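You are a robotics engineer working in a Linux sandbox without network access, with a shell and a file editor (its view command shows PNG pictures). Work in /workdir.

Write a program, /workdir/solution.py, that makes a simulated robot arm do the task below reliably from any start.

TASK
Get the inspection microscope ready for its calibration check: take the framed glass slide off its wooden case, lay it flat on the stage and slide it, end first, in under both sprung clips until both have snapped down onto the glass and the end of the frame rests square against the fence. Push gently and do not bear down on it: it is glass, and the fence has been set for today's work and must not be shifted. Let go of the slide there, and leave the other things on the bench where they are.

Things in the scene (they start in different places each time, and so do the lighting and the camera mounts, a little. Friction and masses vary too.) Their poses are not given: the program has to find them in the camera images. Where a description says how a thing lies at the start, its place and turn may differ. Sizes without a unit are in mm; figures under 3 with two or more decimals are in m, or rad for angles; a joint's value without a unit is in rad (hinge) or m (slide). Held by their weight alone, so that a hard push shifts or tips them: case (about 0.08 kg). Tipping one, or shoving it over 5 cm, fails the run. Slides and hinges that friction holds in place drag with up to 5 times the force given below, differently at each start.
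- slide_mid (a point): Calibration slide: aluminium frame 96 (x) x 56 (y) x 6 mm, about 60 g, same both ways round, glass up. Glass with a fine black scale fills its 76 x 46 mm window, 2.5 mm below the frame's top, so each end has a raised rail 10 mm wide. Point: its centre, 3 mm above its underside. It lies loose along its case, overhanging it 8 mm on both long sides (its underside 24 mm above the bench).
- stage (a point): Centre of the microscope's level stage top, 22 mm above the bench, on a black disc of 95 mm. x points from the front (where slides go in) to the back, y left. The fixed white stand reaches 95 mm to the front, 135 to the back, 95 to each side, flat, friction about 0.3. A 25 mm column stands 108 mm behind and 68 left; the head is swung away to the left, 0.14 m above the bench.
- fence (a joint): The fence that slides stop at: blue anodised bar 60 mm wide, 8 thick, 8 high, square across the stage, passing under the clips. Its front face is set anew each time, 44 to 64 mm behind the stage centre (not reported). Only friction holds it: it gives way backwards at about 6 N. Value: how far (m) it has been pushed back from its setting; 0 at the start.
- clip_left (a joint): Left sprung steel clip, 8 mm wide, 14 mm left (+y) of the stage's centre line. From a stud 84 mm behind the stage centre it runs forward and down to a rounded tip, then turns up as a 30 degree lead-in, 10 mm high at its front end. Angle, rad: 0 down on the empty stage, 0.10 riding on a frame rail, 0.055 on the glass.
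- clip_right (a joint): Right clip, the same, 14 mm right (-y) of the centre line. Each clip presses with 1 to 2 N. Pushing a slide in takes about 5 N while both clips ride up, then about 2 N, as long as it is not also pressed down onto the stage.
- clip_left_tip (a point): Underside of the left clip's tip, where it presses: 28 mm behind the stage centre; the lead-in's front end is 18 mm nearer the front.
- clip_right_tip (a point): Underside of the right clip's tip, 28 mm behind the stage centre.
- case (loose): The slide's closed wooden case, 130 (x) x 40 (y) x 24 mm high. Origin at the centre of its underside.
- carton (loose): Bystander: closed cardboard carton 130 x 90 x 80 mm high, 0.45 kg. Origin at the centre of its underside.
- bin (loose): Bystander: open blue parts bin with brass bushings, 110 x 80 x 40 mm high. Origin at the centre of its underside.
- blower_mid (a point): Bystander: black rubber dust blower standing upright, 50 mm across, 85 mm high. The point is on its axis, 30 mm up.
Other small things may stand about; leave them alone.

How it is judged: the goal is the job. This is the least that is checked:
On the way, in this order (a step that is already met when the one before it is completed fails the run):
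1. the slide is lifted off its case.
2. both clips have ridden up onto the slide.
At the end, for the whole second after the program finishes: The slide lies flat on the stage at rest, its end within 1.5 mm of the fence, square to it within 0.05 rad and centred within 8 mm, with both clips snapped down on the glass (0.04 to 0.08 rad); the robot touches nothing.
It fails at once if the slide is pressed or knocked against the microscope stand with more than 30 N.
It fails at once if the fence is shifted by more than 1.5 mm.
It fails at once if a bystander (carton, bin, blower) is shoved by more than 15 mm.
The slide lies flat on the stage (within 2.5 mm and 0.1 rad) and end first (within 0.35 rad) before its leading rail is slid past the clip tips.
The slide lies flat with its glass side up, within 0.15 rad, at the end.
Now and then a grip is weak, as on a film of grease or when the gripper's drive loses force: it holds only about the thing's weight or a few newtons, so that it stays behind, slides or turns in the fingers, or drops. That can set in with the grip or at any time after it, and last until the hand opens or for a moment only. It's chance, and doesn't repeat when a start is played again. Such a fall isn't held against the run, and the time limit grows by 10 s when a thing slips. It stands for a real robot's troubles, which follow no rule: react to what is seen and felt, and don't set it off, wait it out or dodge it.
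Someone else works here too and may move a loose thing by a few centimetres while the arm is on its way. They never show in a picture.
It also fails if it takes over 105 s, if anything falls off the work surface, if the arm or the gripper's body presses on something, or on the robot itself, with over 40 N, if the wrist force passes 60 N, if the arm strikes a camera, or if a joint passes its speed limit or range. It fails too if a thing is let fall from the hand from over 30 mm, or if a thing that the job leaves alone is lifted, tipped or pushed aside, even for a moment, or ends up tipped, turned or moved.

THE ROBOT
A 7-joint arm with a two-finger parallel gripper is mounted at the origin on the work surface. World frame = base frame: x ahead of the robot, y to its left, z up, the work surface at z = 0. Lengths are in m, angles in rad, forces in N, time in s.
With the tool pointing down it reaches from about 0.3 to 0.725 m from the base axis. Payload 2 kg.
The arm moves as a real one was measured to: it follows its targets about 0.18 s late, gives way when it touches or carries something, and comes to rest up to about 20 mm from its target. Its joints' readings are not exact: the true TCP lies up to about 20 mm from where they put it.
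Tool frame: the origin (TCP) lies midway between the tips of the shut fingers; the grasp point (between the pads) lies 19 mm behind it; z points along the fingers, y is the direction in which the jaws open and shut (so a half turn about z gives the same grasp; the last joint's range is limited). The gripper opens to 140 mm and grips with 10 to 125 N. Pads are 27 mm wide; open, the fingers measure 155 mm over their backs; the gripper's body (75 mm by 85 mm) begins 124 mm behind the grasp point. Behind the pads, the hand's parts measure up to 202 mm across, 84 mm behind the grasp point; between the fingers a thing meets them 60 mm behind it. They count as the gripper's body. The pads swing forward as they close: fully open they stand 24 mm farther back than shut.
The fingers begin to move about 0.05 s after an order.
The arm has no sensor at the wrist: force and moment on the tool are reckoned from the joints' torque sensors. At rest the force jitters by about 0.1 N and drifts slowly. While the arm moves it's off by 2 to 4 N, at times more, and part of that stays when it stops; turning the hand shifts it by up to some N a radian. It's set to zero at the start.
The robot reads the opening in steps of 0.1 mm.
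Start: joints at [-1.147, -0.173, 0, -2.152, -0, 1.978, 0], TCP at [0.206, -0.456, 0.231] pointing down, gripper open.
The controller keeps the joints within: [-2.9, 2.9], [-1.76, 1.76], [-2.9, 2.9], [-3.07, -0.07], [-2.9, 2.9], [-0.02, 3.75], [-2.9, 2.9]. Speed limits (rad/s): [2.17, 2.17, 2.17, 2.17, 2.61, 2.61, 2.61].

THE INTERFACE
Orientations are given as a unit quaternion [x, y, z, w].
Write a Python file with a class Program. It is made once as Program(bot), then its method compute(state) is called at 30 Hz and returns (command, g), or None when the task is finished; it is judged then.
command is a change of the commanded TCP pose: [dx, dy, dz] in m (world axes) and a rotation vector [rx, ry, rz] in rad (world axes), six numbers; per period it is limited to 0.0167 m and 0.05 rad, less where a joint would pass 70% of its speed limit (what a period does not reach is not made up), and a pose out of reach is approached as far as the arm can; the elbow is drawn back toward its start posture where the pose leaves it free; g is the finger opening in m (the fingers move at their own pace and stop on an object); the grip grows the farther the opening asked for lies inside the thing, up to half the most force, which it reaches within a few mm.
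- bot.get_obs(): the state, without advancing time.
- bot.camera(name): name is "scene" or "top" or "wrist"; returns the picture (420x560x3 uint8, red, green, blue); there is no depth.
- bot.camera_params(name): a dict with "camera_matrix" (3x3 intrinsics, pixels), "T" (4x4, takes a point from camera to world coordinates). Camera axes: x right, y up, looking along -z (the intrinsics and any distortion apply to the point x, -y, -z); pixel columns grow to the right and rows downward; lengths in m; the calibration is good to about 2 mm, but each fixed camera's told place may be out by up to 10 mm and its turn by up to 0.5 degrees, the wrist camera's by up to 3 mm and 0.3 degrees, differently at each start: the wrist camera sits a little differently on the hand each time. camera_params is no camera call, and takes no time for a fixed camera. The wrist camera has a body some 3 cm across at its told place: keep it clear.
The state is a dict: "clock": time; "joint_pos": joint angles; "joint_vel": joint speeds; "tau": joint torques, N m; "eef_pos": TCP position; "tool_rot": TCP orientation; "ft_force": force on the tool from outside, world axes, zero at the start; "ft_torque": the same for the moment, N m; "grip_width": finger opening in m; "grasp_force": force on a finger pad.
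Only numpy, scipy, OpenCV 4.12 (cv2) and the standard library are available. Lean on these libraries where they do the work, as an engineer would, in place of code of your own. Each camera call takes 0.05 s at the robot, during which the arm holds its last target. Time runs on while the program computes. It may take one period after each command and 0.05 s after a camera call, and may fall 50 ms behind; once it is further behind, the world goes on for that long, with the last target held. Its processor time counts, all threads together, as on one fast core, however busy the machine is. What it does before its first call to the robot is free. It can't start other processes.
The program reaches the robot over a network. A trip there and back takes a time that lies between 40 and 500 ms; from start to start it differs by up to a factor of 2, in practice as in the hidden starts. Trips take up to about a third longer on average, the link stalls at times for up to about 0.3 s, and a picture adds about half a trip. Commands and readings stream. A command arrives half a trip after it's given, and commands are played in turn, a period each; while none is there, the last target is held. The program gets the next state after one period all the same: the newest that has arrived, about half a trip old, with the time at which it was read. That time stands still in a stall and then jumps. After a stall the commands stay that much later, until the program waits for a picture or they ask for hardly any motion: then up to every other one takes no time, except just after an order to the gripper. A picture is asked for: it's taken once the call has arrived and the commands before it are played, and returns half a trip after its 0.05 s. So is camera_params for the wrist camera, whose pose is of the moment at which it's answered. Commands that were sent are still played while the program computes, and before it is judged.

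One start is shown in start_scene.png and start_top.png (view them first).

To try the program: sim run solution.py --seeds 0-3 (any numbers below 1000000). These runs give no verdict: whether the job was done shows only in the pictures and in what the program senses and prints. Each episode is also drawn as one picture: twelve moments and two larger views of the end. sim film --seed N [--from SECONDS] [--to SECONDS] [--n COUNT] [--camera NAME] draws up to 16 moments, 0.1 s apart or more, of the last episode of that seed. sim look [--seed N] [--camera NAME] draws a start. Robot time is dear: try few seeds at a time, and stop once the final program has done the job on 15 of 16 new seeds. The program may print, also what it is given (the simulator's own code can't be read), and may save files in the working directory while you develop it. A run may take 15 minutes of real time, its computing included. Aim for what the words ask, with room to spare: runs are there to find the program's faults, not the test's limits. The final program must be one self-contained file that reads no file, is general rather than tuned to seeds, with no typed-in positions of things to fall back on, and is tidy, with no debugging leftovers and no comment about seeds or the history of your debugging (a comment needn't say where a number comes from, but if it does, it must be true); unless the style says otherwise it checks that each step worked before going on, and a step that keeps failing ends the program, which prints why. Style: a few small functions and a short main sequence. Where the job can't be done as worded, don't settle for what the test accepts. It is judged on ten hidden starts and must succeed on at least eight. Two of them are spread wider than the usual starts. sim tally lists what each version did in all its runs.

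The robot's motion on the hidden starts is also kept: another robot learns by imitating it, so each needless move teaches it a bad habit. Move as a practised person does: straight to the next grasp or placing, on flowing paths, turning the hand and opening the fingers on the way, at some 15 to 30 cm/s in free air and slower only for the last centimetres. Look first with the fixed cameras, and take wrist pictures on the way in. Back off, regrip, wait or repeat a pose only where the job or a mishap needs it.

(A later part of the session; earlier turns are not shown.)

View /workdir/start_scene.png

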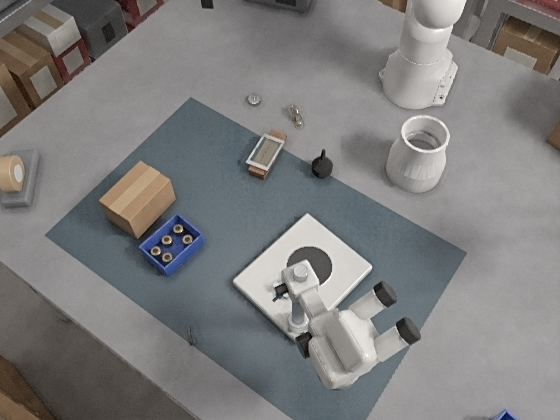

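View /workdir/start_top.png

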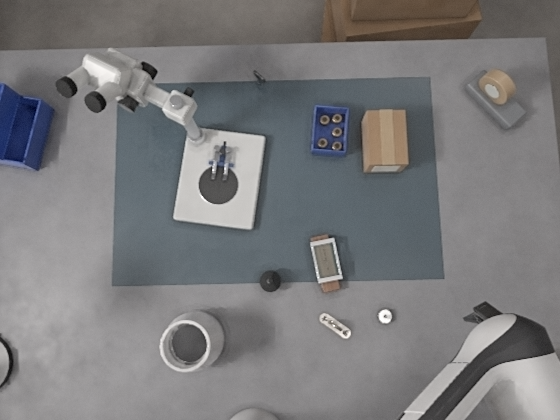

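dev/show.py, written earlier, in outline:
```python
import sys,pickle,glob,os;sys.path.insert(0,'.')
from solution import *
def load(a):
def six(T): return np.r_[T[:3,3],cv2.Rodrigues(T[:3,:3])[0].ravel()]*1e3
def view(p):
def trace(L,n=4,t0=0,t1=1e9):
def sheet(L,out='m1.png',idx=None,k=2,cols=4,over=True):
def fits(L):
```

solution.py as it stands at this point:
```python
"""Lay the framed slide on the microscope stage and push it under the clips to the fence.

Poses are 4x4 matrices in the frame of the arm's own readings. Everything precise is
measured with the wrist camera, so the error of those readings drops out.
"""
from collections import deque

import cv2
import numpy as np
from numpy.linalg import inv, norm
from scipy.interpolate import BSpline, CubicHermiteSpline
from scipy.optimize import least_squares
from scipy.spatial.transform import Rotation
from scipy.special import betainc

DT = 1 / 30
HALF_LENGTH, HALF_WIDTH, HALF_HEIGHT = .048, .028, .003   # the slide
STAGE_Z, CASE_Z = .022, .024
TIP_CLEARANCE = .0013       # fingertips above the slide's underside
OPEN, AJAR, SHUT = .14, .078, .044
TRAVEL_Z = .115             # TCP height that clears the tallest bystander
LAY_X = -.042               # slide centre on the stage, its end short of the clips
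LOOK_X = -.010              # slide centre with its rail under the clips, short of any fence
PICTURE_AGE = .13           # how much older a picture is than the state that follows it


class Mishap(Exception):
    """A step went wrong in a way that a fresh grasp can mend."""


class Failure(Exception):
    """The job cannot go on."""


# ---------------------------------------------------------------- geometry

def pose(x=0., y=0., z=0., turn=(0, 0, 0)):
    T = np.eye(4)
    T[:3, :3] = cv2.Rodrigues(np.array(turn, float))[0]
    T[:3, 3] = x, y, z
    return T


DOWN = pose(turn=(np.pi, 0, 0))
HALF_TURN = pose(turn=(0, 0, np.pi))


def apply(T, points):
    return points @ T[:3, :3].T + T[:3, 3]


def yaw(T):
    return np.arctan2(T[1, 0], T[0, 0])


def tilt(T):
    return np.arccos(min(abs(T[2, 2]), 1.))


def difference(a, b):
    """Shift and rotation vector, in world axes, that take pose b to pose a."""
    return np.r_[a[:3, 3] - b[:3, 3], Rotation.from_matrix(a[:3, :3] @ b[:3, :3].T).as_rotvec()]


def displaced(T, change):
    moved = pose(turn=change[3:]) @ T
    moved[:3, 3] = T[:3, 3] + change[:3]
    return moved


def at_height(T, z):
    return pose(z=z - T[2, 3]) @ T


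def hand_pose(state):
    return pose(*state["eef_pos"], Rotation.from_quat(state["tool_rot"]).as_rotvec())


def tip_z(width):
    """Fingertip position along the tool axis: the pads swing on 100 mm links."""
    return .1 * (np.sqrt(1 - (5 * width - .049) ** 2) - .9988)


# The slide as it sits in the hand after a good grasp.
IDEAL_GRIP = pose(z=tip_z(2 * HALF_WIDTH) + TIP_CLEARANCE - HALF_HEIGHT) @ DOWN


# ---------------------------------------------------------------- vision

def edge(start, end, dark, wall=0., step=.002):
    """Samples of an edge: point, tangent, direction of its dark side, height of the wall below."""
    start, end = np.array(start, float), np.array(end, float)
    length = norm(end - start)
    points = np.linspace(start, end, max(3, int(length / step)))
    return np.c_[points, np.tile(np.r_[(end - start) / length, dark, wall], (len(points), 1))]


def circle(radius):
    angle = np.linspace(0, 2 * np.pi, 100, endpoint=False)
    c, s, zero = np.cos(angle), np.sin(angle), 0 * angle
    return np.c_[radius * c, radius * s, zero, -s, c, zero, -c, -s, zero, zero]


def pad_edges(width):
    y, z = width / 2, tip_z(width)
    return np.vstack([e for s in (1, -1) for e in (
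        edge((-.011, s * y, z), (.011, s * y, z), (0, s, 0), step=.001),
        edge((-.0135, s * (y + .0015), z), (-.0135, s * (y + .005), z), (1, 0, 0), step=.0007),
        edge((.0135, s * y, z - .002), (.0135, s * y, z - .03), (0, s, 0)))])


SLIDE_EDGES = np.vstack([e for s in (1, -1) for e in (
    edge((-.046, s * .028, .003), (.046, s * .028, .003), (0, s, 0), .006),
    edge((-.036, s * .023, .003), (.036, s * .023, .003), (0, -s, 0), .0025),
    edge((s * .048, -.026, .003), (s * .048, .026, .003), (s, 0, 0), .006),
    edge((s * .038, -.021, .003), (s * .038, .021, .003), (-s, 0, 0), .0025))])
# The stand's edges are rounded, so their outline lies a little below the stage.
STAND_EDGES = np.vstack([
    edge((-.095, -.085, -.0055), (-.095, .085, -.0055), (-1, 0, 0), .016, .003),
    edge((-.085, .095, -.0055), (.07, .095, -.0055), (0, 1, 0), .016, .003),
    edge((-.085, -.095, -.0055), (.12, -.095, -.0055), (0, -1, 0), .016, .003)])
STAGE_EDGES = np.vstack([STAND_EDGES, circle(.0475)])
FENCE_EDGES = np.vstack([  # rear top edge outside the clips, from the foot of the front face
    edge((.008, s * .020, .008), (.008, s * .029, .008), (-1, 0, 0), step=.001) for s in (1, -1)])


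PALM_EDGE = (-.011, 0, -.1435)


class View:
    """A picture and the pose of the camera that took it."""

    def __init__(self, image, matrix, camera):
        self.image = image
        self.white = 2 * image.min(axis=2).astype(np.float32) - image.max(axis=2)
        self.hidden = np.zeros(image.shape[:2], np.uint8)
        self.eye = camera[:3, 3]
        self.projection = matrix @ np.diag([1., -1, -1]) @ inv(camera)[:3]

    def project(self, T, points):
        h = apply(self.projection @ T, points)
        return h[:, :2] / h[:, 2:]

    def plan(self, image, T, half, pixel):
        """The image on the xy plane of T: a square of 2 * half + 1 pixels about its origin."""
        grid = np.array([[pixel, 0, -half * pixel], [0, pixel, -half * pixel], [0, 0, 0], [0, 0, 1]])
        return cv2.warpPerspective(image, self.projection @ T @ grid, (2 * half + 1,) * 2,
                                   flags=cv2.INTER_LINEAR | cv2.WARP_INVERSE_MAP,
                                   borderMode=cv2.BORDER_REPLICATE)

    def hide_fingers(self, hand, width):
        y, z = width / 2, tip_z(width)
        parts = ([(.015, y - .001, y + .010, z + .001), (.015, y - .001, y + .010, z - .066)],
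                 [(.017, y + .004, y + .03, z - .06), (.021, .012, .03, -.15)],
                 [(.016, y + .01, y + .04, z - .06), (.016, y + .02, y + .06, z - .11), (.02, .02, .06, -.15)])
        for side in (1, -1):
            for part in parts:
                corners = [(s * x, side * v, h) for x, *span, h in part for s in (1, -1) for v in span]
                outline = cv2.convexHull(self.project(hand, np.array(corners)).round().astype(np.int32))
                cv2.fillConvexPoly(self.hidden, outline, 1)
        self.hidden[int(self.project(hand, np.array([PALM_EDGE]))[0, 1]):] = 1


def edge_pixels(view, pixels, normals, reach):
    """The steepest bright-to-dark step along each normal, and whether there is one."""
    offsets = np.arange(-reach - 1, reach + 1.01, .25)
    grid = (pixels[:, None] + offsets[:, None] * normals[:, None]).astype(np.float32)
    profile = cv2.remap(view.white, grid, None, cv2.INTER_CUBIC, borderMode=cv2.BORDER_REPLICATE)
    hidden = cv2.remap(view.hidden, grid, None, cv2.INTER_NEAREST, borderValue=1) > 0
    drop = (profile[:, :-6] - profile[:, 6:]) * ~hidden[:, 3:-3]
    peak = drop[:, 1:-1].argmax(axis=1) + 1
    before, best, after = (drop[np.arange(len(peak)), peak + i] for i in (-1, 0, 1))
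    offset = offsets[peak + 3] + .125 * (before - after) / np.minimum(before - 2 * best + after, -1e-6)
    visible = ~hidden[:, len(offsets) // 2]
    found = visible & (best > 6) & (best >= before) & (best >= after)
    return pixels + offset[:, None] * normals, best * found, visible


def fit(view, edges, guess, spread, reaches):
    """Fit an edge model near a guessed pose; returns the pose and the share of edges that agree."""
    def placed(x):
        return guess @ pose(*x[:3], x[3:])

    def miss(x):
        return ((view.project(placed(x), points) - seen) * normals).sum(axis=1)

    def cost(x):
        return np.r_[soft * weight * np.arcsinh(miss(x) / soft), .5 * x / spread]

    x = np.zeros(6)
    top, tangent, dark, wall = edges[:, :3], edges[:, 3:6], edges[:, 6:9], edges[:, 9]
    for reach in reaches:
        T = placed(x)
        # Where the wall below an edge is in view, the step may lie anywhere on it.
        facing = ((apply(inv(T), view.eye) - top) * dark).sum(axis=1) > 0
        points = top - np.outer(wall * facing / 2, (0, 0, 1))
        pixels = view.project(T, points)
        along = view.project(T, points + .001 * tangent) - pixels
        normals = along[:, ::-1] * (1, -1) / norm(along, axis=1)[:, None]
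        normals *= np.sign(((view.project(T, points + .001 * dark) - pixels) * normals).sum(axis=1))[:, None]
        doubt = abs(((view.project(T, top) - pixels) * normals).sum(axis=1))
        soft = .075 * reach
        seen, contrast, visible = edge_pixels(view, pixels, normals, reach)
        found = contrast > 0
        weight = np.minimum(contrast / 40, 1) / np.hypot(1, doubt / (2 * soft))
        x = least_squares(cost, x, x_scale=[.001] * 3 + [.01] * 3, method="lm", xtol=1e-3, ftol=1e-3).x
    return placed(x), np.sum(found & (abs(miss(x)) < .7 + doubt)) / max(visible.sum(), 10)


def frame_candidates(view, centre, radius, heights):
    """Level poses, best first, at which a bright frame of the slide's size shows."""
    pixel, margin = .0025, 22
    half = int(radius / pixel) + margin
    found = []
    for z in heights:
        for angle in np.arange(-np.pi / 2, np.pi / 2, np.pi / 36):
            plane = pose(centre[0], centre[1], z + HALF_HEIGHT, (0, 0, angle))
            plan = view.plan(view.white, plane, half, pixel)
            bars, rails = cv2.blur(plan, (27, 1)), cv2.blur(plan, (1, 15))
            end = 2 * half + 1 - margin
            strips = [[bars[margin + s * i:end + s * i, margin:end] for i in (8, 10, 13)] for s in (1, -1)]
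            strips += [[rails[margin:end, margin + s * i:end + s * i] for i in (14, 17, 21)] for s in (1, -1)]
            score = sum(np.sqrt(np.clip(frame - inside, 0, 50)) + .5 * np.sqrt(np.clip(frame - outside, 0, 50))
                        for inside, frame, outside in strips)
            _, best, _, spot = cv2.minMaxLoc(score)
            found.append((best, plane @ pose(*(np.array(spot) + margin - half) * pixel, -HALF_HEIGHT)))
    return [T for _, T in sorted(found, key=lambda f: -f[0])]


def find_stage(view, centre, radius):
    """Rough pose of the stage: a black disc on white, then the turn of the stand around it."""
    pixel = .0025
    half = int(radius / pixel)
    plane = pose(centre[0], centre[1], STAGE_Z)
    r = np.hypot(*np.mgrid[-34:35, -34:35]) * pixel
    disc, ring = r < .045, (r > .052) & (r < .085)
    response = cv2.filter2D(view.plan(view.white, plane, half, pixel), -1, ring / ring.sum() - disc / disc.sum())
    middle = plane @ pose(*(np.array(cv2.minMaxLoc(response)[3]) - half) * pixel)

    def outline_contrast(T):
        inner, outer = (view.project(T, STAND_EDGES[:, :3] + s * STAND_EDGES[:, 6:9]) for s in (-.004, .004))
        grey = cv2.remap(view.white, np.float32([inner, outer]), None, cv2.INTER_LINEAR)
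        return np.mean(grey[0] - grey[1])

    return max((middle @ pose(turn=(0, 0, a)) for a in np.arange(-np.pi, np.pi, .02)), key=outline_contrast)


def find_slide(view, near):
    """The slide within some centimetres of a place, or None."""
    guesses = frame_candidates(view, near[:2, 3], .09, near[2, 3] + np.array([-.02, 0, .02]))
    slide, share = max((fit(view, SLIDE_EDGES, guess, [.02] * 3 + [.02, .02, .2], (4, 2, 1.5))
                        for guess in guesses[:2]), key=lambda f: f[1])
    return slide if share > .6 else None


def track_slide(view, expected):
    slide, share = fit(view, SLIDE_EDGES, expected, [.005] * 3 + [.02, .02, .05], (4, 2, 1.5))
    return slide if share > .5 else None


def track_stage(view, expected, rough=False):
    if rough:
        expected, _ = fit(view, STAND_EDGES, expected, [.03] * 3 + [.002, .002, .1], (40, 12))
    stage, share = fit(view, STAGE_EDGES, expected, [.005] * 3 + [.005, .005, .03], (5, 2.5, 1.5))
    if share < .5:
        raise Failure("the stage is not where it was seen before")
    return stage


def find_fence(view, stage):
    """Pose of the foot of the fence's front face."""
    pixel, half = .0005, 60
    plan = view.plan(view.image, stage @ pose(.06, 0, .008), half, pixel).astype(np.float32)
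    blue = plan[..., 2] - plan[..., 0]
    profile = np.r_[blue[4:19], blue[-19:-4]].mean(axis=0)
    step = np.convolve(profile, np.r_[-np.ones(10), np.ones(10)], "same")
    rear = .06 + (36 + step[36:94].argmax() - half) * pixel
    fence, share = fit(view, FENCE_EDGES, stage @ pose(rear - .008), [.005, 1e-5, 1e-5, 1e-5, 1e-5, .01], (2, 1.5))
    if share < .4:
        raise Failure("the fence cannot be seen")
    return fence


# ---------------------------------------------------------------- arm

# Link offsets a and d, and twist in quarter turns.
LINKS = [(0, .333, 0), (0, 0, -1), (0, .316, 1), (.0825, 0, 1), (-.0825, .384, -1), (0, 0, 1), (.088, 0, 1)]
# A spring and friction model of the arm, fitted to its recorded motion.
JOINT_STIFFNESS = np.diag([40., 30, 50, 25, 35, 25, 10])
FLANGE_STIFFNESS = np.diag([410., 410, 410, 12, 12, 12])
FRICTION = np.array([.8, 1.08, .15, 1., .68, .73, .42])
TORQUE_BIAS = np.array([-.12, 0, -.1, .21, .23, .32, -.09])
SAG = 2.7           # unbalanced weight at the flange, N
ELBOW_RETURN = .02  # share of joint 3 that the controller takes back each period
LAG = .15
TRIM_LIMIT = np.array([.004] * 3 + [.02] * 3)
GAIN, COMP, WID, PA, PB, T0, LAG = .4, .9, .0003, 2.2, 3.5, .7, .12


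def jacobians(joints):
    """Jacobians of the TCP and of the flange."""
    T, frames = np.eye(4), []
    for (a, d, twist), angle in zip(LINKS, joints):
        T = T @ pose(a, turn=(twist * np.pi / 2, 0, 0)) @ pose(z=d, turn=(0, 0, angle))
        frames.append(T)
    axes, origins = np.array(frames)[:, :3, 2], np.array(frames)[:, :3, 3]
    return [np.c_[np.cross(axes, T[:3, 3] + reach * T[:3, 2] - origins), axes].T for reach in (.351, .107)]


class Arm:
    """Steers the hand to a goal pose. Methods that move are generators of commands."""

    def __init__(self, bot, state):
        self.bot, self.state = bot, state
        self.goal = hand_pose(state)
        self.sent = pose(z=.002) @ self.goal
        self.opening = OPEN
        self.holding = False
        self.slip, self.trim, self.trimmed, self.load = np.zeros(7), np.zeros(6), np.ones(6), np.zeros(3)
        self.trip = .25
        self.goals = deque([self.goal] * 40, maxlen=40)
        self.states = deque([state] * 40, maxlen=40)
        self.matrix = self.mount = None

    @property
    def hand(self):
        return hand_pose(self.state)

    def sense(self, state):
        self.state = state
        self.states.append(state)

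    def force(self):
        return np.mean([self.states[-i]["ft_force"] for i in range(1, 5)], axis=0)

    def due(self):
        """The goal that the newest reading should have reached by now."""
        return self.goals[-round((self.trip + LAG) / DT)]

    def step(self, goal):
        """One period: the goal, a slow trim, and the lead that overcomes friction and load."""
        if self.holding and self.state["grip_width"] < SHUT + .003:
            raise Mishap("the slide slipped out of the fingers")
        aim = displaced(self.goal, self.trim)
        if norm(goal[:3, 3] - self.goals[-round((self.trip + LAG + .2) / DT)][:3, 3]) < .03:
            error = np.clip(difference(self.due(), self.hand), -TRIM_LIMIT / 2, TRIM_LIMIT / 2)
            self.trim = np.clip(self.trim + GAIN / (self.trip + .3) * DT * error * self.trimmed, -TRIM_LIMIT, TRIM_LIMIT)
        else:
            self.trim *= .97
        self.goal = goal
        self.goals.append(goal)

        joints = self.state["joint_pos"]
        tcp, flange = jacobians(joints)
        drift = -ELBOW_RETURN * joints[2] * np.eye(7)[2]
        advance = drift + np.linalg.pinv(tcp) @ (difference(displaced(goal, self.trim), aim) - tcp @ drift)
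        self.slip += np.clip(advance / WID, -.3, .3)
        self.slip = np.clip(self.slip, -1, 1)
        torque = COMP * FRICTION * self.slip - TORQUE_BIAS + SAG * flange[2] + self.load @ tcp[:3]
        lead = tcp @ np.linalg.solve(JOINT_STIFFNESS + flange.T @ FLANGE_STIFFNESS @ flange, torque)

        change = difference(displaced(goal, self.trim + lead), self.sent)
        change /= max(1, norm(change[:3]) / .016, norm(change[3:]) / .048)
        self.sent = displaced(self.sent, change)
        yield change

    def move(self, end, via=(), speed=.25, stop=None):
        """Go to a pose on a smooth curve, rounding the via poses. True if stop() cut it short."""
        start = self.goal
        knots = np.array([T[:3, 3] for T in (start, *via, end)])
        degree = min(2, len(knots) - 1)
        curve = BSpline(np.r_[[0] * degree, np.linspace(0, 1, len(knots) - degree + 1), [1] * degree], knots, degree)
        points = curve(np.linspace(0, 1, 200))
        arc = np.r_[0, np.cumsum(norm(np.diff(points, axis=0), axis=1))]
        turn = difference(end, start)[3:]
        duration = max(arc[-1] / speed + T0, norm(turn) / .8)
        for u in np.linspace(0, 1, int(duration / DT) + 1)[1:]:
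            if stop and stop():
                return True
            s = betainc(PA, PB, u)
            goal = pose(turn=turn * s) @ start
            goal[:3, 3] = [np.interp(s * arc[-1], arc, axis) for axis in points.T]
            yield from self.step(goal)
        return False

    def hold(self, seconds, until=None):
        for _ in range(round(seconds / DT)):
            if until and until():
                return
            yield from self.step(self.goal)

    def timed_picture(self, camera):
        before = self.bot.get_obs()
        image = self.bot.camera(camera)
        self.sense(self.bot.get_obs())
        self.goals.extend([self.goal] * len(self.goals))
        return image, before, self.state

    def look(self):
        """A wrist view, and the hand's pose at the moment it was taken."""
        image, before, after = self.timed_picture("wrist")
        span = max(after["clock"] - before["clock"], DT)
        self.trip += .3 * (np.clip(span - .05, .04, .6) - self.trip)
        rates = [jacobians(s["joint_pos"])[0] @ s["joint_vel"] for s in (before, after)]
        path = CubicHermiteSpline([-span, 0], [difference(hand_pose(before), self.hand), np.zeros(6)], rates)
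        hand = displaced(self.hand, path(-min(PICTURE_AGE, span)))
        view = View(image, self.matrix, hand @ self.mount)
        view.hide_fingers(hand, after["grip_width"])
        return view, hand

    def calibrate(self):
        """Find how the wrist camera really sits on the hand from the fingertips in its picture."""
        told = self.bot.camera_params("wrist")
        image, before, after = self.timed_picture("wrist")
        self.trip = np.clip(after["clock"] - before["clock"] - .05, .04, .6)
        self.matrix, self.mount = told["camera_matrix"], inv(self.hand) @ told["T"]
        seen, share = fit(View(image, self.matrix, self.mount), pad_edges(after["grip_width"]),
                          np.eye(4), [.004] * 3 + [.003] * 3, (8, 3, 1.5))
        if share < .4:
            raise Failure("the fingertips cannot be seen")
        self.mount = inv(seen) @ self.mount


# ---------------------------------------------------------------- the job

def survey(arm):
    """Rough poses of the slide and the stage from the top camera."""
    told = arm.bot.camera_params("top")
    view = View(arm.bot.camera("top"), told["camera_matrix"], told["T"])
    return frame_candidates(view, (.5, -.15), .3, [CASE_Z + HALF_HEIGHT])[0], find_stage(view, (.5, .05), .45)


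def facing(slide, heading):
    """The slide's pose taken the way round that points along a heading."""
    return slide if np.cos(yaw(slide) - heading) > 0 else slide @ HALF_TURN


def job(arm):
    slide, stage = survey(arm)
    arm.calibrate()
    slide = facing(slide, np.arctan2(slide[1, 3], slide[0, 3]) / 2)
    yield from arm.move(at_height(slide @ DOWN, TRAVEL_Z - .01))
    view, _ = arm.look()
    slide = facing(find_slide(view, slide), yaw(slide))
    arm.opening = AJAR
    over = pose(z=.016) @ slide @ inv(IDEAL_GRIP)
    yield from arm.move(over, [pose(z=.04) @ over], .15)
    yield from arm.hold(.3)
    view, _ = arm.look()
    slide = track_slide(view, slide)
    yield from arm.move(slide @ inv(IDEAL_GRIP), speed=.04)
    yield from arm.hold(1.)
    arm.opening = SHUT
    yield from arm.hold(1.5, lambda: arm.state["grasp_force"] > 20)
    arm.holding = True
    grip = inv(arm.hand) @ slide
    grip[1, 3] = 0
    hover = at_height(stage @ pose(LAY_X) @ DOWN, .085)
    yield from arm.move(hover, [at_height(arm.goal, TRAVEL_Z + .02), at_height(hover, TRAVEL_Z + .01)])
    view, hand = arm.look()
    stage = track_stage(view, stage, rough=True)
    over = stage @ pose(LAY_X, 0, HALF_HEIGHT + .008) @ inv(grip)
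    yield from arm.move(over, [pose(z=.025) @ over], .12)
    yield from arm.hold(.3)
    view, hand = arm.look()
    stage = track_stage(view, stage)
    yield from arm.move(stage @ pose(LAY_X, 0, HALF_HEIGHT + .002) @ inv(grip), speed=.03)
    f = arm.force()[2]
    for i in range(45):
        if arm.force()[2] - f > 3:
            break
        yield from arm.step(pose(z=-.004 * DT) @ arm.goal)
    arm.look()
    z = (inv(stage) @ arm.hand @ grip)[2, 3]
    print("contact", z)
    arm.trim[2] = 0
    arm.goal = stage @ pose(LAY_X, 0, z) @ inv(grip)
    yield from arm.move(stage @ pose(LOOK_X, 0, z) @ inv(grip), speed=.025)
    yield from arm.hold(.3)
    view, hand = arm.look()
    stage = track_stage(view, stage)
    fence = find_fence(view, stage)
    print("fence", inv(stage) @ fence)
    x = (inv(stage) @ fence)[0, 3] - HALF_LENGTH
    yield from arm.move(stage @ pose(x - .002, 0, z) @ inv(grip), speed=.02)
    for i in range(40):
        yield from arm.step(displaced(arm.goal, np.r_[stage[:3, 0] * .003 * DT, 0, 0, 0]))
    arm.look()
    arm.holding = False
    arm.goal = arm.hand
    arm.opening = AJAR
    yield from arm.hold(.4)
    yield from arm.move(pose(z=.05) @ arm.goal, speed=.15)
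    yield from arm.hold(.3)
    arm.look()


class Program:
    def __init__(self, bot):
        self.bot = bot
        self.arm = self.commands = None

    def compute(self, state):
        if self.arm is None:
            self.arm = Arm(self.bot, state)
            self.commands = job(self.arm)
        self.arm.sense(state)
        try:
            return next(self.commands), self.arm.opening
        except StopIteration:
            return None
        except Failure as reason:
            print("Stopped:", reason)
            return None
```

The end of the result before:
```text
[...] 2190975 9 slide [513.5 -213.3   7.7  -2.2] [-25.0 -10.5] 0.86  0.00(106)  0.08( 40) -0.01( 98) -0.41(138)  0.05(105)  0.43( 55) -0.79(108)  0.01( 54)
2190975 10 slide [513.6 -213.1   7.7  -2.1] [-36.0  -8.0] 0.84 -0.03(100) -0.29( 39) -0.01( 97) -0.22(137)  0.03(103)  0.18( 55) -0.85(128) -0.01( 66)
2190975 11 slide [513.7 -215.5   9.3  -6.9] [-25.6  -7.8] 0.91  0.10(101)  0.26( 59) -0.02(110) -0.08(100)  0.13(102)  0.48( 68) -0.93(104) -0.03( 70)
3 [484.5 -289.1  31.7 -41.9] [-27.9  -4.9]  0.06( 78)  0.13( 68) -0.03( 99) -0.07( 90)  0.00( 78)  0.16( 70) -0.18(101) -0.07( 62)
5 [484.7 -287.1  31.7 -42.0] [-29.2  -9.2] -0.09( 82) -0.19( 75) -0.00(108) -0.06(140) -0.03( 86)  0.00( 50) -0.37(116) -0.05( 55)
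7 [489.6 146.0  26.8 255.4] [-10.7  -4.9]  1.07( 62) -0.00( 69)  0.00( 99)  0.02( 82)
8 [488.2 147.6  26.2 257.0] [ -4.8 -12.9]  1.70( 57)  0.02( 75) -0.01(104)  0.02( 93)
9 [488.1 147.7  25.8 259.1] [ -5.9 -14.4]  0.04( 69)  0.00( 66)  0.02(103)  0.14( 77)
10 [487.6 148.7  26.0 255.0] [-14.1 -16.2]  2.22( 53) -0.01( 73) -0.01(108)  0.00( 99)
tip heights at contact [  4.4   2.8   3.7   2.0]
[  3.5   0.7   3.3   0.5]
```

```bash
cd /workdir; cat > solution.py <<'E'
"""Lay the framed slide on the microscope stage and push it under the clips to the fence.

Poses are 4x4 matrices in the frame of the arm's own readings. Everything precise is
measured with the wrist camera, so the error of those readings drops out.
"""
from collections import deque

import cv2
import numpy as np
from numpy.linalg import inv, norm
from scipy.interpolate import BSpline, CubicHermiteSpline
from scipy.optimize import least_squares
from scipy.spatial.transform import Rotation
from scipy.special import betainc

DT = 1 / 30
ATTEMPTS = 5
HALF_LENGTH, HALF_WIDTH, HALF_HEIGHT = .048, .028, .003   # the slide
STAGE_Z, CASE_Z = .022, .024
OPEN, AJAR, SHUT = .14, .078, .044
TIP_CLEARANCE = .0018       # fingertips above the slide's underside
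VIEW_Z, CARRY_Z = .105, .13     # TCP heights that clear the tallest bystander
# Where the slide's leading end is, behind the stage centre:
END_LAID = .006             # when laid down, short of the clips
END_RAMP = (.015, .028)     # while it lifts the clips
END_UNDER = .036            # with its rail under the clips, short of the nearest fence
PUSH_RAMP, PUSH_UNDER, PUSH_MOST = 4., 1.5, 7.   # N


class Mishap(Exception):
    """A step went wrong in a way that a fresh grasp can mend."""


class Failure(Exception):
    """The job cannot go on."""


# ---------------------------------------------------------------- geometry

def pose(x=0., y=0., z=0., turn=(0, 0, 0)):
    T = np.eye(4)
    T[:3, :3] = cv2.Rodrigues(np.array(turn, float))[0]
    T[:3, 3] = x, y, z
    return T


def apply(T, points):
    return points @ T[:3, :3].T + T[:3, 3]


def yaw(T):
    return np.arctan2(T[1, 0], T[0, 0])


def tilt(T):
    return np.arccos(min(abs(T[2, 2]), 1.))


def level(T, z):
    """The pose with the place and heading of T, level at height z."""
    return pose(T[0, 3], T[1, 3], z, (0, 0, yaw(T)))


def facing(slide, heading):
    """The slide's pose taken the way round that points along a heading."""
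    return slide if np.cos(yaw(slide) - heading) > 0 else slide @ pose(turn=(0, 0, np.pi))


def difference(a, b):
    """Shift and rotation vector, in world axes, that take pose b to pose a."""
    return np.r_[a[:3, 3] - b[:3, 3], Rotation.from_matrix(a[:3, :3] @ b[:3, :3].T).as_rotvec()]


def displaced(T, change):
    moved = pose(turn=change[3:]) @ T
    moved[:3, 3] = T[:3, 3] + change[:3]
    return moved


def hand_pose(state):
    return pose(*state["eef_pos"], Rotation.from_quat(state["tool_rot"]).as_rotvec())


def tip_z(width):
    """Fingertip position along the tool axis: the pads swing on 100 mm links."""
    return .1 * (np.sqrt(1 - (5 * width - .049) ** 2) - .9988)


DOWN = pose(turn=(np.pi, 0, 0))
# The slide as it sits in the hand after a good grasp.
IDEAL_GRIP = pose(z=tip_z(2 * HALF_WIDTH) + TIP_CLEARANCE - HALF_HEIGHT) @ DOWN


# ---------------------------------------------------------------- vision

def edge(start, end, dark, wall=0., step=.002):
    """Samples of an edge: point, tangent, direction of its dark side, height of the wall below."""
    start, end = np.array(start, float), np.array(end, float)
    length = norm(end - start)
    points = np.linspace(start, end, max(3, int(length / step)))
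    return np.c_[points, np.tile(np.r_[(end - start) / length, dark, wall], (len(points), 1))]


def disc_edge(radius):
    angle = np.linspace(0, 2 * np.pi, 100, endpoint=False)
    c, s, zero = np.cos(angle), np.sin(angle), 0 * angle
    return np.c_[radius * c, radius * s, zero, -s, c, zero, -c, -s, zero, zero]


def pad_edges(width):
    y, z = width / 2, tip_z(width)
    return np.vstack([e for s in (1, -1) for e in (
        edge((-.011, s * y, z), (.011, s * y, z), (0, s, 0), step=.001),
        edge((-.0135, s * (y + .0015), z), (-.0135, s * (y + .005), z), (1, 0, 0), step=.0007),
        edge((.0135, s * y, z - .002), (.0135, s * y, z - .03), (0, s, 0)))])


SLIDE_EDGES = np.vstack([e for s in (1, -1) for e in (
    edge((-.046, s * .028, .003), (.046, s * .028, .003), (0, s, 0), .006),
    edge((-.036, s * .023, .003), (.036, s * .023, .003), (0, -s, 0), .0025),
    edge((s * .048, -.026, .003), (s * .048, .026, .003), (s, 0, 0), .006),
    edge((s * .038, -.021, .003), (s * .038, .021, .003), (-s, 0, 0), .0025))])
# The stand's edges are rounded, so their outline lies a little below the stage.
STAND_EDGES = np.vstack([
    edge((-.095, -.085, -.007), (-.095, .085, -.007), (-1, 0, 0), .015, .003),
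    edge((-.085, .095, -.007), (.07, .095, -.007), (0, 1, 0), .015, .003),
    edge((-.085, -.095, -.007), (.12, -.095, -.007), (0, -1, 0), .015, .003)])
STAGE_EDGES = np.vstack([STAND_EDGES, disc_edge(.0472)])
# The fence's rear top edge outside the clips, measured from the foot of its front face.
FENCE_EDGES = np.vstack([edge((.008, s * .020, .008), (.008, s * .029, .008), (-1, 0, 0), step=.001)
                         for s in (1, -1)])
PALM_EDGE = np.array([[-.011, 0, -.1435]])
FIXED = 1e-5    # spread of a coordinate that a fit must leave alone


class View:
    """A picture and the pose of the camera that took it."""

    def __init__(self, image, matrix, camera):
        self.image = image
        self.white = 2 * image.min(axis=2).astype(np.float32) - image.max(axis=2)
        self.hidden = np.zeros(image.shape[:2], np.uint8)
        self.eye = camera[:3, 3]
        self.projection = matrix @ np.diag([1., -1, -1]) @ inv(camera)[:3]

    def project(self, T, points):
        h = apply(self.projection @ T, points)
        return h[:, :2] / h[:, 2:]

    def plan(self, image, T, half, pixel):
        """The image on the xy plane of T: a square of 2 * half + 1 pixels about its origin."""
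        grid = np.array([[pixel, 0, -half * pixel], [0, pixel, -half * pixel], [0, 0, 0], [0, 0, 1]])
        return cv2.warpPerspective(image, self.projection @ T @ grid, (2 * half + 1,) * 2,
                                   flags=cv2.INTER_LINEAR | cv2.WARP_INVERSE_MAP,
                                   borderMode=cv2.BORDER_REPLICATE)

    def hide_gripper(self, hand, width):
        """Mark the pads, links and palm; each part is the hull of some (x, y from, y to, z) sections."""
        y, z = width / 2, tip_z(width)
        parts = ([(.015, y - .001, y + .010, z + .001), (.015, y - .001, y + .010, z - .066)],
                 [(.017, y + .004, y + .03, z - .06), (.021, .014, .03, -.15)],
                 [(.016, y + .01, y + .04, z - .06), (.016, y + .02, y + .06, z - .11), (.02, .02, .06, -.15)])
        for side in (1, -1):
            for part in parts:
                corners = [(s * x, side * v, h) for x, *span, h in part for s in (1, -1) for v in span]
                outline = cv2.convexHull(self.project(hand, np.array(corners)).round().astype(np.int32))
                cv2.fillConvexPoly(self.hidden, outline, 1)
        self.hidden[int(self.project(hand, PALM_EDGE)[0, 1]):] = 1


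def edge_pixels(view, pixels, normals, reach):
    """The steepest bright-to-dark step along each normal, its contrast, and whether it is in sight."""
    offsets = np.arange(-reach - 1, reach + 1.01, .25)
    grid = (pixels[:, None] + offsets[:, None] * normals[:, None]).astype(np.float32)
    profile = cv2.remap(view.white, grid, None, cv2.INTER_CUBIC, borderMode=cv2.BORDER_REPLICATE)
    hidden = cv2.remap(view.hidden, grid, None, cv2.INTER_NEAREST, borderValue=1) > 0
    drop = (profile[:, :-6] - profile[:, 6:]) * ~hidden[:, 3:-3]
    peak = drop[:, 1:-1].argmax(axis=1) + 1
    before, best, after = (drop[np.arange(len(peak)), peak + i] for i in (-1, 0, 1))
    visible = ~hidden[:, len(offsets) // 2]
    found = visible & (best > 6) & (best >= before) & (best >= after)
    offset = offsets[peak + 3] + found * .125 * (before - after) / np.minimum(before - 2 * best + after, -1e-6)
    return pixels + offset[:, None] * normals, best * found, visible


def fit(view, edges, guess, spread, reaches):
    """Fit an edge model near a guessed pose; returns the pose and the share of edges that agree."""
    def placed(x):
        return guess @ pose(*x[:3], x[3:])

    def miss(x):
        return ((view.project(placed(x), points) - seen) * normals).sum(axis=1)

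    def cost(x):
        return np.r_[soft * weight * np.arcsinh(miss(x) / soft), .3 * x / spread]

    x = np.zeros(6)
    top, tangent, dark, wall = edges[:, :3], edges[:, 3:6], edges[:, 6:9], edges[:, 9]
    for reach in reaches:
        T = placed(x)
        # Where the wall below an edge is in view, the step may lie anywhere on it.
        wall_seen = ((apply(inv(T), view.eye) - top) * dark).sum(axis=1) > 0
        points = top - np.outer(wall * wall_seen / 2, (0, 0, 1))
        pixels = view.project(T, points)
        along = view.project(T, points + .001 * tangent) - pixels
        normals = along[:, ::-1] * (1, -1) / norm(along, axis=1)[:, None]
        normals *= np.sign(((view.project(T, points + .001 * dark) - pixels) * normals).sum(axis=1))[:, None]
        doubt = abs(((view.project(T, top) - pixels) * normals).sum(axis=1))
        seen, contrast, visible = edge_pixels(view, pixels, normals, reach)
        soft = .075 * reach
        weight = np.minimum(contrast / 40, 1) / np.hypot(1, doubt / (2 * soft))
        x = least_squares(cost, x, x_scale=[.001] * 3 + [.01] * 3, method="lm", xtol=1e-3, ftol=1e-3).x
    return placed(x), np.sum((contrast > 0) & (abs(miss(x)) < .7 + doubt)) / max(visible.sum(), len(edges) / 2)


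def frame_candidates(view, centre, radius, heights):
    """Level poses, best first, at which a bright frame of the slide's size shows."""
    pixel, margin = .0025, 22
    half = int(radius / pixel) + margin
    end = 2 * half + 1 - margin
    found = []
    for z in heights:
        for angle in np.arange(-np.pi / 2, np.pi / 2, np.pi / 36):
            plane = pose(centre[0], centre[1], z + HALF_HEIGHT, (0, 0, angle))
            plan = view.plan(view.white, plane, half, pixel)
            bars, rails = cv2.blur(plan, (27, 1)), cv2.blur(plan, (1, 15))
            strips = [[bars[margin + s * i:end + s * i, margin:end] for i in (8, 10, 13)] for s in (1, -1)]
            strips += [[rails[margin:end, margin + s * i:end + s * i] for i in (14, 17, 21)] for s in (1, -1)]
            score = sum(np.sqrt(np.clip(frame - inside, 0, 50)) + .5 * np.sqrt(np.clip(frame - outside, 0, 50))
                        for inside, frame, outside in strips)
            _, best, _, spot = cv2.minMaxLoc(score)
            found.append((best, plane @ pose(*(np.array(spot) + margin - half) * pixel, -HALF_HEIGHT)))
    return [T for _, T in sorted(found, key=lambda f: -f[0])]


def find_slide(view, near):
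    """The slide within a hand's breadth of a place, on the bench or on something low; or None."""
    guesses = frame_candidates(view, near[:2, 3], .12, (.005, .03))
    best, most = None, .55
    for lean in (.04, .3):
        for guess in guesses[:4]:
            slide, share = fit(view, SLIDE_EDGES, guess, [.02] * 3 + [lean, lean, .2], (5, 3, 2, 1.5))
            if share > .85:
                return slide
            if share > most:
                best, most = slide, share
    return best


def track_slide(view, expected, spread=(.005, .005, .005, .03, .03, .05)):
    slide, share = fit(view, SLIDE_EDGES, expected, spread, (5, 2.5, 1.5))
    return slide if share > .45 else None


def track_flat_slide(view, expected, stage):
    """Like track_slide, for a slide that lies on the stage."""
    flat = stage @ level(inv(stage) @ expected, HALF_HEIGHT)
    return track_slide(view, flat, (.005, .005, FIXED, FIXED, FIXED, .05))


def find_stage(view, centre, radius):
    """Rough pose of the stage: a black disc on white, then the turn of the stand around it."""
    pixel = .0025
    half = int(radius / pixel)
    plane = pose(centre[0], centre[1], STAGE_Z)
    r = np.hypot(*np.mgrid[-34:35, -34:35]) * pixel
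    disc, ring = r < .045, (r > .052) & (r < .085)
    response = cv2.filter2D(view.plan(view.white, plane, half, pixel), -1, ring / ring.sum() - disc / disc.sum())
    middle = plane @ pose(*(np.array(cv2.minMaxLoc(response)[3]) - half) * pixel)

    def outline_contrast(T):
        sides = [view.project(T, STAND_EDGES[:, :3] + s * STAND_EDGES[:, 6:9]) for s in (-.004, .004)]
        inner, outer = cv2.remap(view.white, np.float32(sides), None, cv2.INTER_LINEAR)
        return np.mean(inner - outer)

    return max((middle @ pose(turn=(0, 0, a)) for a in np.arange(-np.pi, np.pi, .02)), key=outline_contrast)


def track_stage(view, expected):
    """The stage within a few centimetres of where it is expected, or None."""
    for reaches in ((), (40, 12)):
        guess = fit(view, STAND_EDGES, expected, [.03] * 3 + [.003, .003, .1], reaches)[0] if reaches else expected
        stage, share = fit(view, STAGE_EDGES, guess, [.005] * 3 + [.015, .015, .03], (5, 2.5, 1.5))
        if share > .65:
            return stage
    return stage if share > .5 else None


def find_fence(view, stage):
    """How far behind the stage centre the fence's front face stands, or None."""
    pixel, half, middle = .0005, 60, .06
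    plan = view.plan(view.image, stage @ pose(middle, 0, .008), half, pixel).astype(np.float32)
    blue = plan[..., 2] - plan[..., 0]
    profile = np.r_[blue[4:19], blue[-19:-4]].mean(axis=0)
    step = np.convolve(profile, np.r_[-np.ones(10), np.ones(10)], "same")
    rear = middle + (36 + step[36:94].argmax() - half) * pixel
    fence, share = fit(view, FENCE_EDGES, stage @ pose(rear - .008), [.005] + [FIXED] * 5, (2.5, 1.5))
    return (inv(stage) @ fence)[0, 3] if share > .4 else None


# ---------------------------------------------------------------- arm

# Link offsets a and d, and twist in quarter turns.
LINKS = [(0, .333, 0), (0, 0, -1), (0, .316, 1), (.0825, 0, 1), (-.0825, .384, -1), (0, 0, 1), (.088, 0, 1)]
# A spring and friction model of the arm, fitted to its recorded motion.
JOINT_STIFFNESS = np.diag([40., 30, 50, 25, 35, 25, 10])
FLANGE_STIFFNESS = np.diag([410., 410, 410, 12, 12, 12])
FRICTION = np.array([.8, 1.08, .15, 1., .68, .73, .42])
TORQUE_BIAS = np.array([-.12, 0, -.1, .21, .23, .32, -.09])
SAG = 2.7               # unbalanced weight at the flange, N
ELBOW_RETURN = .02      # share of joint 3 that the controller takes back each period
LAG = .12               # how late the hand follows once friction is made up for
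PICTURE_AGE = .13       # how much older a picture is than the state that follows it
TRIM_LIMIT = np.array([.004] * 3 + [.02] * 3)


def jacobians(joints):
    """Jacobians of the TCP and of the flange."""
    T, frames = np.eye(4), []
    for (a, d, twist), angle in zip(LINKS, joints):
        T = T @ pose(a, turn=(twist * np.pi / 2, 0, 0)) @ pose(z=d, turn=(0, 0, angle))
        frames.append(T)
    axes, origins = np.array(frames)[:, :3, 2], np.array(frames)[:, :3, 3]
    return [np.c_[np.cross(axes, T[:3, 3] + reach * T[:3, 2] - origins), axes].T for reach in (.351, .107)]


def path(start, end, via=(), speed=.28):
    """Poses, one a period, on a smooth curve that rounds the via poses and arrives gently."""
    knots = np.array([T[:3, 3] for T in (start, *via, end)])
    degree = min(2, len(knots) - 1)
    breaks = np.r_[[0] * degree, np.linspace(0, 1, len(knots) - degree + 1), [1] * degree]
    points = BSpline(breaks, knots, degree)(np.linspace(0, 1, 200))
    arc = np.r_[0, np.cumsum(norm(np.diff(points, axis=0), axis=1))]
    turn = difference(end, start)[3:]
    duration = max(arc[-1] / speed + .7, norm(turn) / .75)
    for s in betainc(2.2, 3.5, np.linspace(0, 1, int(duration / DT) + 1)[1:]):
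        goal = pose(turn=turn * s) @ start
        goal[:3, 3] = [np.interp(s * arc[-1], arc, axis) for axis in points.T]
        yield goal


class Arm:
    """Steers the hand along goal poses. Methods that move are generators of commands."""

    def __init__(self, bot, state):
        self.bot, self.state = bot, state
        self.goal = hand_pose(state)
        self.sent = pose(z=.002) @ self.goal    # at the start the hand hangs below its target
        self.goals = deque([self.goal] * 40, maxlen=40)
        self.states = deque([state] * 40, maxlen=40)
        self.opening = OPEN
        self.grip = None                # pose of the slide in the hand, while it is held
        self.load = np.zeros(3)         # force the hand is to exert
        self.free = np.eye(6)           # projects onto the directions in which nothing is touched
        self.trim = np.zeros(6)
        self.running = np.zeros(7)      # the way each joint last had to turn, -1 to 1
        self.trip = self.matrix = self.mount = None

    @property
    def hand(self):
        return hand_pose(self.state)

    def sense(self, state):
        self.state = state
        self.states.append(state)

    def force(self):
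        return np.mean([self.states[-i]["ft_force"] for i in range(1, 5)], axis=0)

    def due(self, earlier=0.):
        """The goal that the newest reading should have reached by now."""
        return self.goals[-round((self.trip + LAG + earlier) / DT)]

    def step(self, goal):
        """One period: the goal, a slow trim, and the lead that overcomes friction and load."""
        if self.grip is not None and self.state["grip_width"] < SHUT + .003:
            raise Mishap("the slide slipped out of the fingers")
        aim = displaced(self.goal, self.trim)
        if norm(goal[:3, 3] - self.due(.2)[:3, 3]) < .03:
            error = np.clip(self.free @ difference(self.due(), self.hand), -TRIM_LIMIT / 2, TRIM_LIMIT / 2)
            self.trim = np.clip(self.trim + .4 * DT / (self.trip + .3) * error, -TRIM_LIMIT, TRIM_LIMIT)
        else:
            self.trim *= .97
        self.goal = goal
        self.goals.append(goal)

        joints = self.state["joint_pos"]
        tcp, flange = jacobians(joints)
        drift = -ELBOW_RETURN * joints[2] * np.eye(7)[2]
        advance = drift + np.linalg.pinv(tcp) @ (difference(displaced(goal, self.trim), aim) - tcp @ drift)
        self.running = np.clip(self.running + np.clip(advance / .0003, -.3, .3), -1, 1)
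        torque = .9 * FRICTION * self.running - TORQUE_BIAS + SAG * flange[2] + self.load @ tcp[:3]
        lead = tcp @ np.linalg.solve(JOINT_STIFFNESS + flange.T @ FLANGE_STIFFNESS @ flange, torque)

        change = difference(displaced(goal, self.trim + lead), self.sent)
        change /= max(1, norm(change[:3]) / .016, norm(change[3:]) / .048)
        self.sent = displaced(self.sent, change)
        yield change

    def move(self, end, via=(), speed=.28):
        for goal in path(self.goal, end, via, speed):
            yield from self.step(goal)

    def lower(self, end, via=(), speed=.05):
        """Like move, but stops where the hand comes down on something."""
        unloaded = self.force()[2]
        for goal in path(self.goal, end, via, speed):
            if self.force()[2] - unloaded > 8:
                self.goal = pose(z=self.hand[2, 3] - self.goal[2, 3]) @ self.goal
                return
            yield from self.step(goal)

    def hold(self, seconds, until=lambda: False):
        for _ in range(round(seconds / DT)):
            if until():
                return
            yield from self.step(self.goal)

    def picture(self):
        """A wrist picture, the state before it, and how long the call took."""
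        before = self.bot.get_obs()
        image = self.bot.camera("wrist")
        self.sense(self.bot.get_obs())
        self.goals.extend([self.goal] * len(self.goals))
        return image, before, max(self.state["clock"] - before["clock"], DT)

    def look(self):
        """A wrist view, and the hand's pose at the moment it was taken."""
        image, before, span = self.picture()
        self.trip += .3 * (np.clip(span - .05, .04, .6) - self.trip)
        rates = [jacobians(s["joint_pos"])[0] @ s["joint_vel"] for s in (before, self.state)]
        motion = CubicHermiteSpline([-span, 0], [difference(hand_pose(before), self.hand), np.zeros(6)], rates)
        hand = displaced(self.hand, motion(-min(PICTURE_AGE, span)))
        view = View(image, self.matrix, hand @ self.mount)
        view.hide_gripper(hand, self.state["grip_width"])
        return view, hand

    def calibrate(self):
        """Find how the wrist camera really sits on the hand from the fingertips in its picture."""
        told = self.bot.camera_params("wrist")
        image, _, span = self.picture()
        self.trip = np.clip(span - .05, .04, .6)
        self.matrix, self.mount = told["camera_matrix"], inv(self.hand) @ told["T"]
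        seen, share = fit(View(image, self.matrix, self.mount), pad_edges(self.state["grip_width"]),
                          np.eye(4), [.004] * 3 + [.002] * 3, (9, 3, 1.5))
        if share < .4:
            raise Failure("the fingertips cannot be seen")
        self.mount = inv(seen) @ self.mount


# ---------------------------------------------------------------- the job

class Scene:
    """Where the slide and the stage were last seen."""

    def __init__(self, bot):
        self.bot = bot
        view = self.look_from_top()
        self.stage = find_stage(view, (.5, .05), .45)

    def look_from_top(self):
        told = self.bot.camera_params("top")
        view = View(self.bot.camera("top"), told["camera_matrix"], told["T"])
        self.slide = frame_candidates(view, (.5, -.1), .35, [CASE_Z + HALF_HEIGHT])[0]
        return view

    def see_stage(self, view):
        stage = track_stage(view, self.stage)
        if stage is None:
            raise Mishap("the stage cannot be made out")
        self.stage = stage

    def see_slide(self, view, heading, search=False):
        """Update a slide that lies loose; False if it is not in the view."""
        slide = None if search else track_slide(view, self.slide)
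        if slide is None:
            slide = find_slide(view, self.slide)
        if slide is None:
            return False
        self.slide = facing(slide, heading)
        if norm(self.on_stage()[:2, 3]) < .12:
            # On white the frame's outline is faint, so the stage gives the better height.
            stage = track_stage(view, self.stage)
            self.stage = self.stage if stage is None else stage
            if self.lies_on_stand():
                flat = track_flat_slide(view, self.slide, self.stage)
                self.slide = self.slide if flat is None else flat
        return True

    def on_stage(self):
        return inv(self.stage) @ self.slide

    def lies_on_stand(self):
        slide = self.on_stage()
        return abs(slide[:2, 3]).max() < .095 and abs(slide[2, 3] - HALF_HEIGHT) < .006 and tilt(slide) < .08

    def lies_in_lane(self):
        """Whether the slide can be pushed in from where it lies."""
        slide = self.on_stage()
        end = apply(slide, np.array([HALF_LENGTH, 0, 0]))
        return self.lies_on_stand() and abs(yaw(slide)) < .2 and abs(end[1]) < .008 and end[0] > -.01


def seek(arm, scene):
    """Go over the slide and find it with the wrist camera."""
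    arm.opening = OPEN
    for _ in range(2):
        heading = (yaw(arm.goal) + yaw(scene.stage)) / 2
        above = level(facing(scene.slide, heading), VIEW_Z) @ DOWN
        climb = [level(arm.goal, VIEW_Z) @ DOWN] if arm.goal[2, 3] < VIEW_Z - .01 else []
        yield from arm.move(above, climb)
        if scene.see_slide(arm.look()[0], yaw(above), search=True):
            return
        # Make way for the top camera.
        aside = pose(turn=(0, 0, -1.1)) @ pose(.5, 0, .25) @ DOWN
        yield from arm.move(aside, [pose(z=.15) @ arm.goal])
        yield from arm.hold(.2)
        scene.look_from_top()
    raise Failure("the slide cannot be found")


def astride(arm, scene):
    """Whether the fingers stand on either side of the slide or just above that."""
    off = inv(scene.slide) @ arm.goal @ IDEAL_GRIP
    return abs(off[1, 3]) < .006 and abs(off[0, 3]) < .04 and off[2, 3] < .022 and abs(yaw(off)) < .12


def grasp(arm, scene):
    """Take the slide by the middle of its long sides, the fingertips just above its underside."""
    arm.opening = AJAR
    for _ in range(3):
        if astride(arm, scene):
            break
        over = scene.slide @ pose(z=.016) @ inv(IDEAL_GRIP)
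        climb = [pose(z=.04) @ arm.goal] if arm.goal[2, 3] < over[2, 3] + .02 else []
        yield from arm.lower(over, climb + [pose(z=.04) @ over], .17)
        yield from arm.hold(.1)
        if not scene.see_slide(arm.look()[0], yaw(scene.slide)):
            raise Mishap("the slide is out of sight")
    else:
        raise Mishap("the slide keeps moving")
    yield from arm.lower(scene.slide @ inv(IDEAL_GRIP))
    yield from arm.hold(.15)
    arm.opening = SHUT
    yield from arm.hold(arm.trip + .1)
    # The pads centre and square the slide, but keep its place along the fingers and its pitch.
    seen = inv(arm.hand @ IDEAL_GRIP) @ scene.slide
    yield from arm.hold(1., until=lambda: arm.state["grasp_force"] > 25)
    yield from arm.hold(.07)
    if arm.state["grasp_force"] < 25 or abs(arm.state["grip_width"] - 2 * HALF_WIDTH) > .007:
        raise Mishap("the fingers did not close firmly on the slide")
    arm.grip = IDEAL_GRIP @ pose(seen[0, 3], 0, seen[2, 3], (0, -seen[2, 0], 0))


def hand_at(arm, scene, end, height=0.):
    """The hand's pose that puts the slide's leading end on the stage's centre line."""
    return scene.stage @ pose(end - HALF_LENGTH, 0, HALF_HEIGHT + height) @ inv(arm.grip)


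def sits_firmly(arm, view, hand):
    """Whether the slide is still where it was gripped; if it has shifted, the grip is updated."""
    for shift in (0, -.008, .008, -.016, .016):
        slide = track_slide(view, hand @ arm.grip @ pose(shift), (.005, .001, .002, .01, .1, .01))
        if slide is not None:
            moved = inv(hand @ arm.grip) @ slide
            if abs(moved[0, 3]) < .003 and tilt(moved) < .05:
                return True
            arm.grip = inv(hand) @ slide
            break
    return False


def lay(arm, scene):
    """Carry the slide to the stage and set it down in front of the clips."""
    above = level(scene.stage @ pose(END_LAID - HALF_LENGTH), .085) @ DOWN
    height = .085 if scene.lies_on_stand() else CARRY_Z
    yield from arm.move(above, [level(arm.goal, height), level(above, height)])
    view, hand = arm.look()
    scene.see_stage(view)
    firm = sits_firmly(arm, view, hand)
    over = hand_at(arm, scene, END_LAID, .008)
    yield from arm.lower(over, [pose(z=.025) @ over], .15 if firm else .03)
    yield from arm.hold(.1)
    view, hand = arm.look()
    scene.see_stage(view)
    firm = firm and sits_firmly(arm, view, hand)

    # Aim a little below the stage: the hand stops short when the slide touches.
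    arm.free = np.diag([1., 1, 0, 1, 1, 1])
    for depth in (.0025, .005, .0075):
        yield from arm.lower(hand_at(arm, scene, END_LAID, -depth), speed=.03)
        yield from arm.hold(arm.trip, until=lambda: arm.hand[2, 3] - arm.due()[2, 3] > .002)
        if arm.hand[2, 3] - hand_at(arm, scene, END_LAID, -depth)[2, 3] > .0013:
            break
    else:
        raise Mishap("the slide did not touch the stage")
    if not firm or arm.state["grasp_force"] < 25:
        raise Mishap("the slide is loose in the fingers")


def push(arm, scene):
    """Slide the slide along the stage, under the clips and up to the fence."""
    forward = scene.stage[:3, 0]
    arm.free = np.diag([1., 1, 0, 1, 1, 1]) - np.outer(*[np.r_[forward, 0, 0, 0]] * 2)

    def end_of(hand):
        return apply(inv(scene.stage) @ hand @ arm.grip, np.array([HALF_LENGTH, 0, 0]))[0]

    def target(end):
        return hand_at(arm, scene, end, (inv(scene.stage) @ touching @ arm.grip)[2, 3] - HALF_HEIGHT)

    def step(goal, extra=0.):
        """Pushing as a force, not by running ahead, keeps the soft arm from tipping and pressing down."""
        end = end_of(arm.hand) + end_of(goal) - end_of(arm.due())
        drag = np.interp(end, [END_RAMP[0] - .002, END_RAMP[0], END_RAMP[1] - .002, END_RAMP[1]],
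                         [0, PUSH_RAMP, PUSH_RAMP, PUSH_UNDER])
        arm.load += .4 * ((drag + extra) * forward - (0, 0, .5) - arm.load)
        yield from arm.step(goal)

    def advance(end, speed, arrived):
        for goal in path(arm.goal, target(end), speed=speed):
            yield from step(goal)
        for extra in np.arange(0, PUSH_MOST - PUSH_UNDER, 2 * DT):
            if arrived(extra):
                return
            yield from step(arm.goal, extra)

    def at_fence(extra):
        left = fence - end_of(arm.hand)
        stalled = end_of(arm.hand) - end_of(hand_pose(arm.states[-12])) < .0002
        return left < -.001 or (left < .0012 and stalled and extra > 2 * arm.trip + .8)

    def gap():
        """Look how far the slide's end is from the fence."""
        view, hand = arm.look()
        scene.see_stage(view)
        slide = track_flat_slide(view, hand @ arm.grip, scene.stage)
        shift = np.inf if slide is None else (inv(hand @ arm.grip) @ slide)[0, 3]
        if abs(shift) > .002:
            raise Mishap("the slide slipped in the fingers")
        arm.grip = arm.grip @ pose(shift)
        front = find_fence(view, scene.stage)
        if front is None:
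            raise Mishap("the fence cannot be made out")
        return front, front - end_of(hand)

    touching = arm.hand
    arm.goal = pose(z=touching[2, 3] - arm.goal[2, 3]) @ arm.goal
    if end_of(arm.hand) < END_UNDER:
        yield from advance(END_UNDER, .025, lambda _: end_of(arm.hand) > END_RAMP[1] + .002)
    fence, _ = gap()
    yield from advance(fence, .018, at_fence)
    print("gap", fence, gap())


def release(arm):
    """Ease off and open the fingers where they are."""
    arm.grip = None
    for _ in range(5):
        arm.load *= .5
        yield from arm.step(arm.goal)
    arm.load, arm.free, arm.opening = np.zeros(3), np.eye(6), AJAR
    yield from arm.hold(.3)


def check(arm, scene):
    """Lift the hand clear and make sure that the slide rests square against the fence."""
    scene.slide = arm.hand @ IDEAL_GRIP
    yield from arm.move(pose(z=.05) @ arm.goal, speed=.2)
    view, _ = arm.look()
    if not scene.see_slide(view, yaw(scene.stage)):
        raise Mishap("the slide is out of sight")
    slide, fence = scene.on_stage(), find_fence(view, scene.stage)
    if fence is None:
        raise Mishap("the fence cannot be made out")
    gap = fence - slide[0, 3] - HALF_LENGTH
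    report = f"{gap * 1000:.1f} mm from the fence, {slide[1, 3] * 1000:.1f} mm off centre, {yaw(slide):.3f} rad askew"
    if not (scene.lies_on_stand() and gap < .001 and abs(slide[1, 3]) < .005 and abs(yaw(slide)) < .025):
        raise Mishap("the slide lies " + report)
    print("Done: the slide lies", report)


def job(arm):
    scene = Scene(arm.bot)
    arm.calibrate()
    in_sight = False
    for _ in range(ATTEMPTS):
        try:
            if not in_sight:
                yield from seek(arm, scene)
            yield from grasp(arm, scene)
            if not scene.lies_in_lane():
                yield from lay(arm, scene)
            yield from push(arm, scene)
            yield from release(arm)
            yield from check(arm, scene)
            return
        except Mishap as reason:
            print("Trying again:", reason)
        if arm.grip is not None:
            scene.slide = arm.hand @ arm.grip
        yield from release(arm)
        in_sight = scene.see_slide(arm.look()[0], yaw(arm.goal), search=True)
    raise Failure(f"the slide is not in place after {ATTEMPTS} attempts")


class Program:
    def __init__(self, bot):
        self.bot = bot
        self.arm = self.commands = None

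    def compute(self, state):
        if self.arm is None:
            self.arm = Arm(self.bot, state)
            self.commands = job(self.arm)
        self.arm.sense(state)
        try:
            return next(self.commands), self.arm.opening
        except StopIteration:
            return None
        except Failure as reason:
            print("Stopped:", reason)
            return None
E
sed -i 's/hide_fingers/hide_gripper/' dev/show.py
cat > dev/a8.py <<'E'
from show import *
import time
L=load(2185186);stage=pose(.598,.17,.022,(0,0,-.3018))
for i,p in enumerate(L['pics']):
    v=view(p);H=p['hand'];t=time.process_time();s=find_slide(v,H);print(i,None if s is None else six(s),time.process_time()-t)
    if i>1:
        stage=track_stage(v,stage);print('  ',six(stage),find_fence(v,stage),six(inv(stage)@track_flat_slide(v,H@IDEAL_GRIP,stage)) if i>2 else '')
        class A: grip=IDEAL_GRIP
        print('  ',sits_firmly(A,v,H),fit(v,SLIDE_EDGES,H@IDEAL_GRIP,(.005, .001, .002, .01, .1, .01),(5,2.5,1.5))[1],six(inv(H@IDEAL_GRIP)@track_slide(v,H@IDEAL_GRIP,(.005, .001, .002, .01, .1, .01))))
E
python3 dev/a8.py
```

```text
0 [582.6 -241.3  31.9 -23.0   1.6 -218.6] 0.08572221299999994
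1 [580.1 -240.7  30.8 -29.2  -1.8 -218.8] 0.08475072700000008
2 None 0.28916570899999994
   [605.1 164.3  25.9  -3.6 -15.3 -301.2] 0.05961944283477516 
   True 0.49537037037037035 [ -0.4  -0.7  -0.6  -4.3  -8.4  11.3]
3 None 0.1667959429999999
   [602.9 163.9  26.9  -4.5 -16.5 -297.8] None [-39.4  -0.6   3.0  -0.0  -0.0  -6.9]
   True 0.7102803738317757 [ -1.2   0.1   1.5 -16.1  -1.5  -8.4]
4 None 0.1774367699999999
   [603.1 164.3  27.9  -3.4 -19.9 -296.2] None [-39.1  -0.7   3.0  -0.0  -0.0   0.8]
   True 0.7009345794392523 [ -1.3   0.1   1.7 -16.3   3.6  -8.1]
5 [579.2 170.8  33.5 -55.2  32.5 -300.6] 0.13372172299999985
   [603.9 163.3  27.4  -6.2 -13.2 -302.0] 0.059647838533172126 [-25.0  -0.4   3.0  -0.0  -0.0  11.3]
   True 0.6962616822429907 [ -1.3   0.1   1.6 -10.6  -0.7  -8.4]
```

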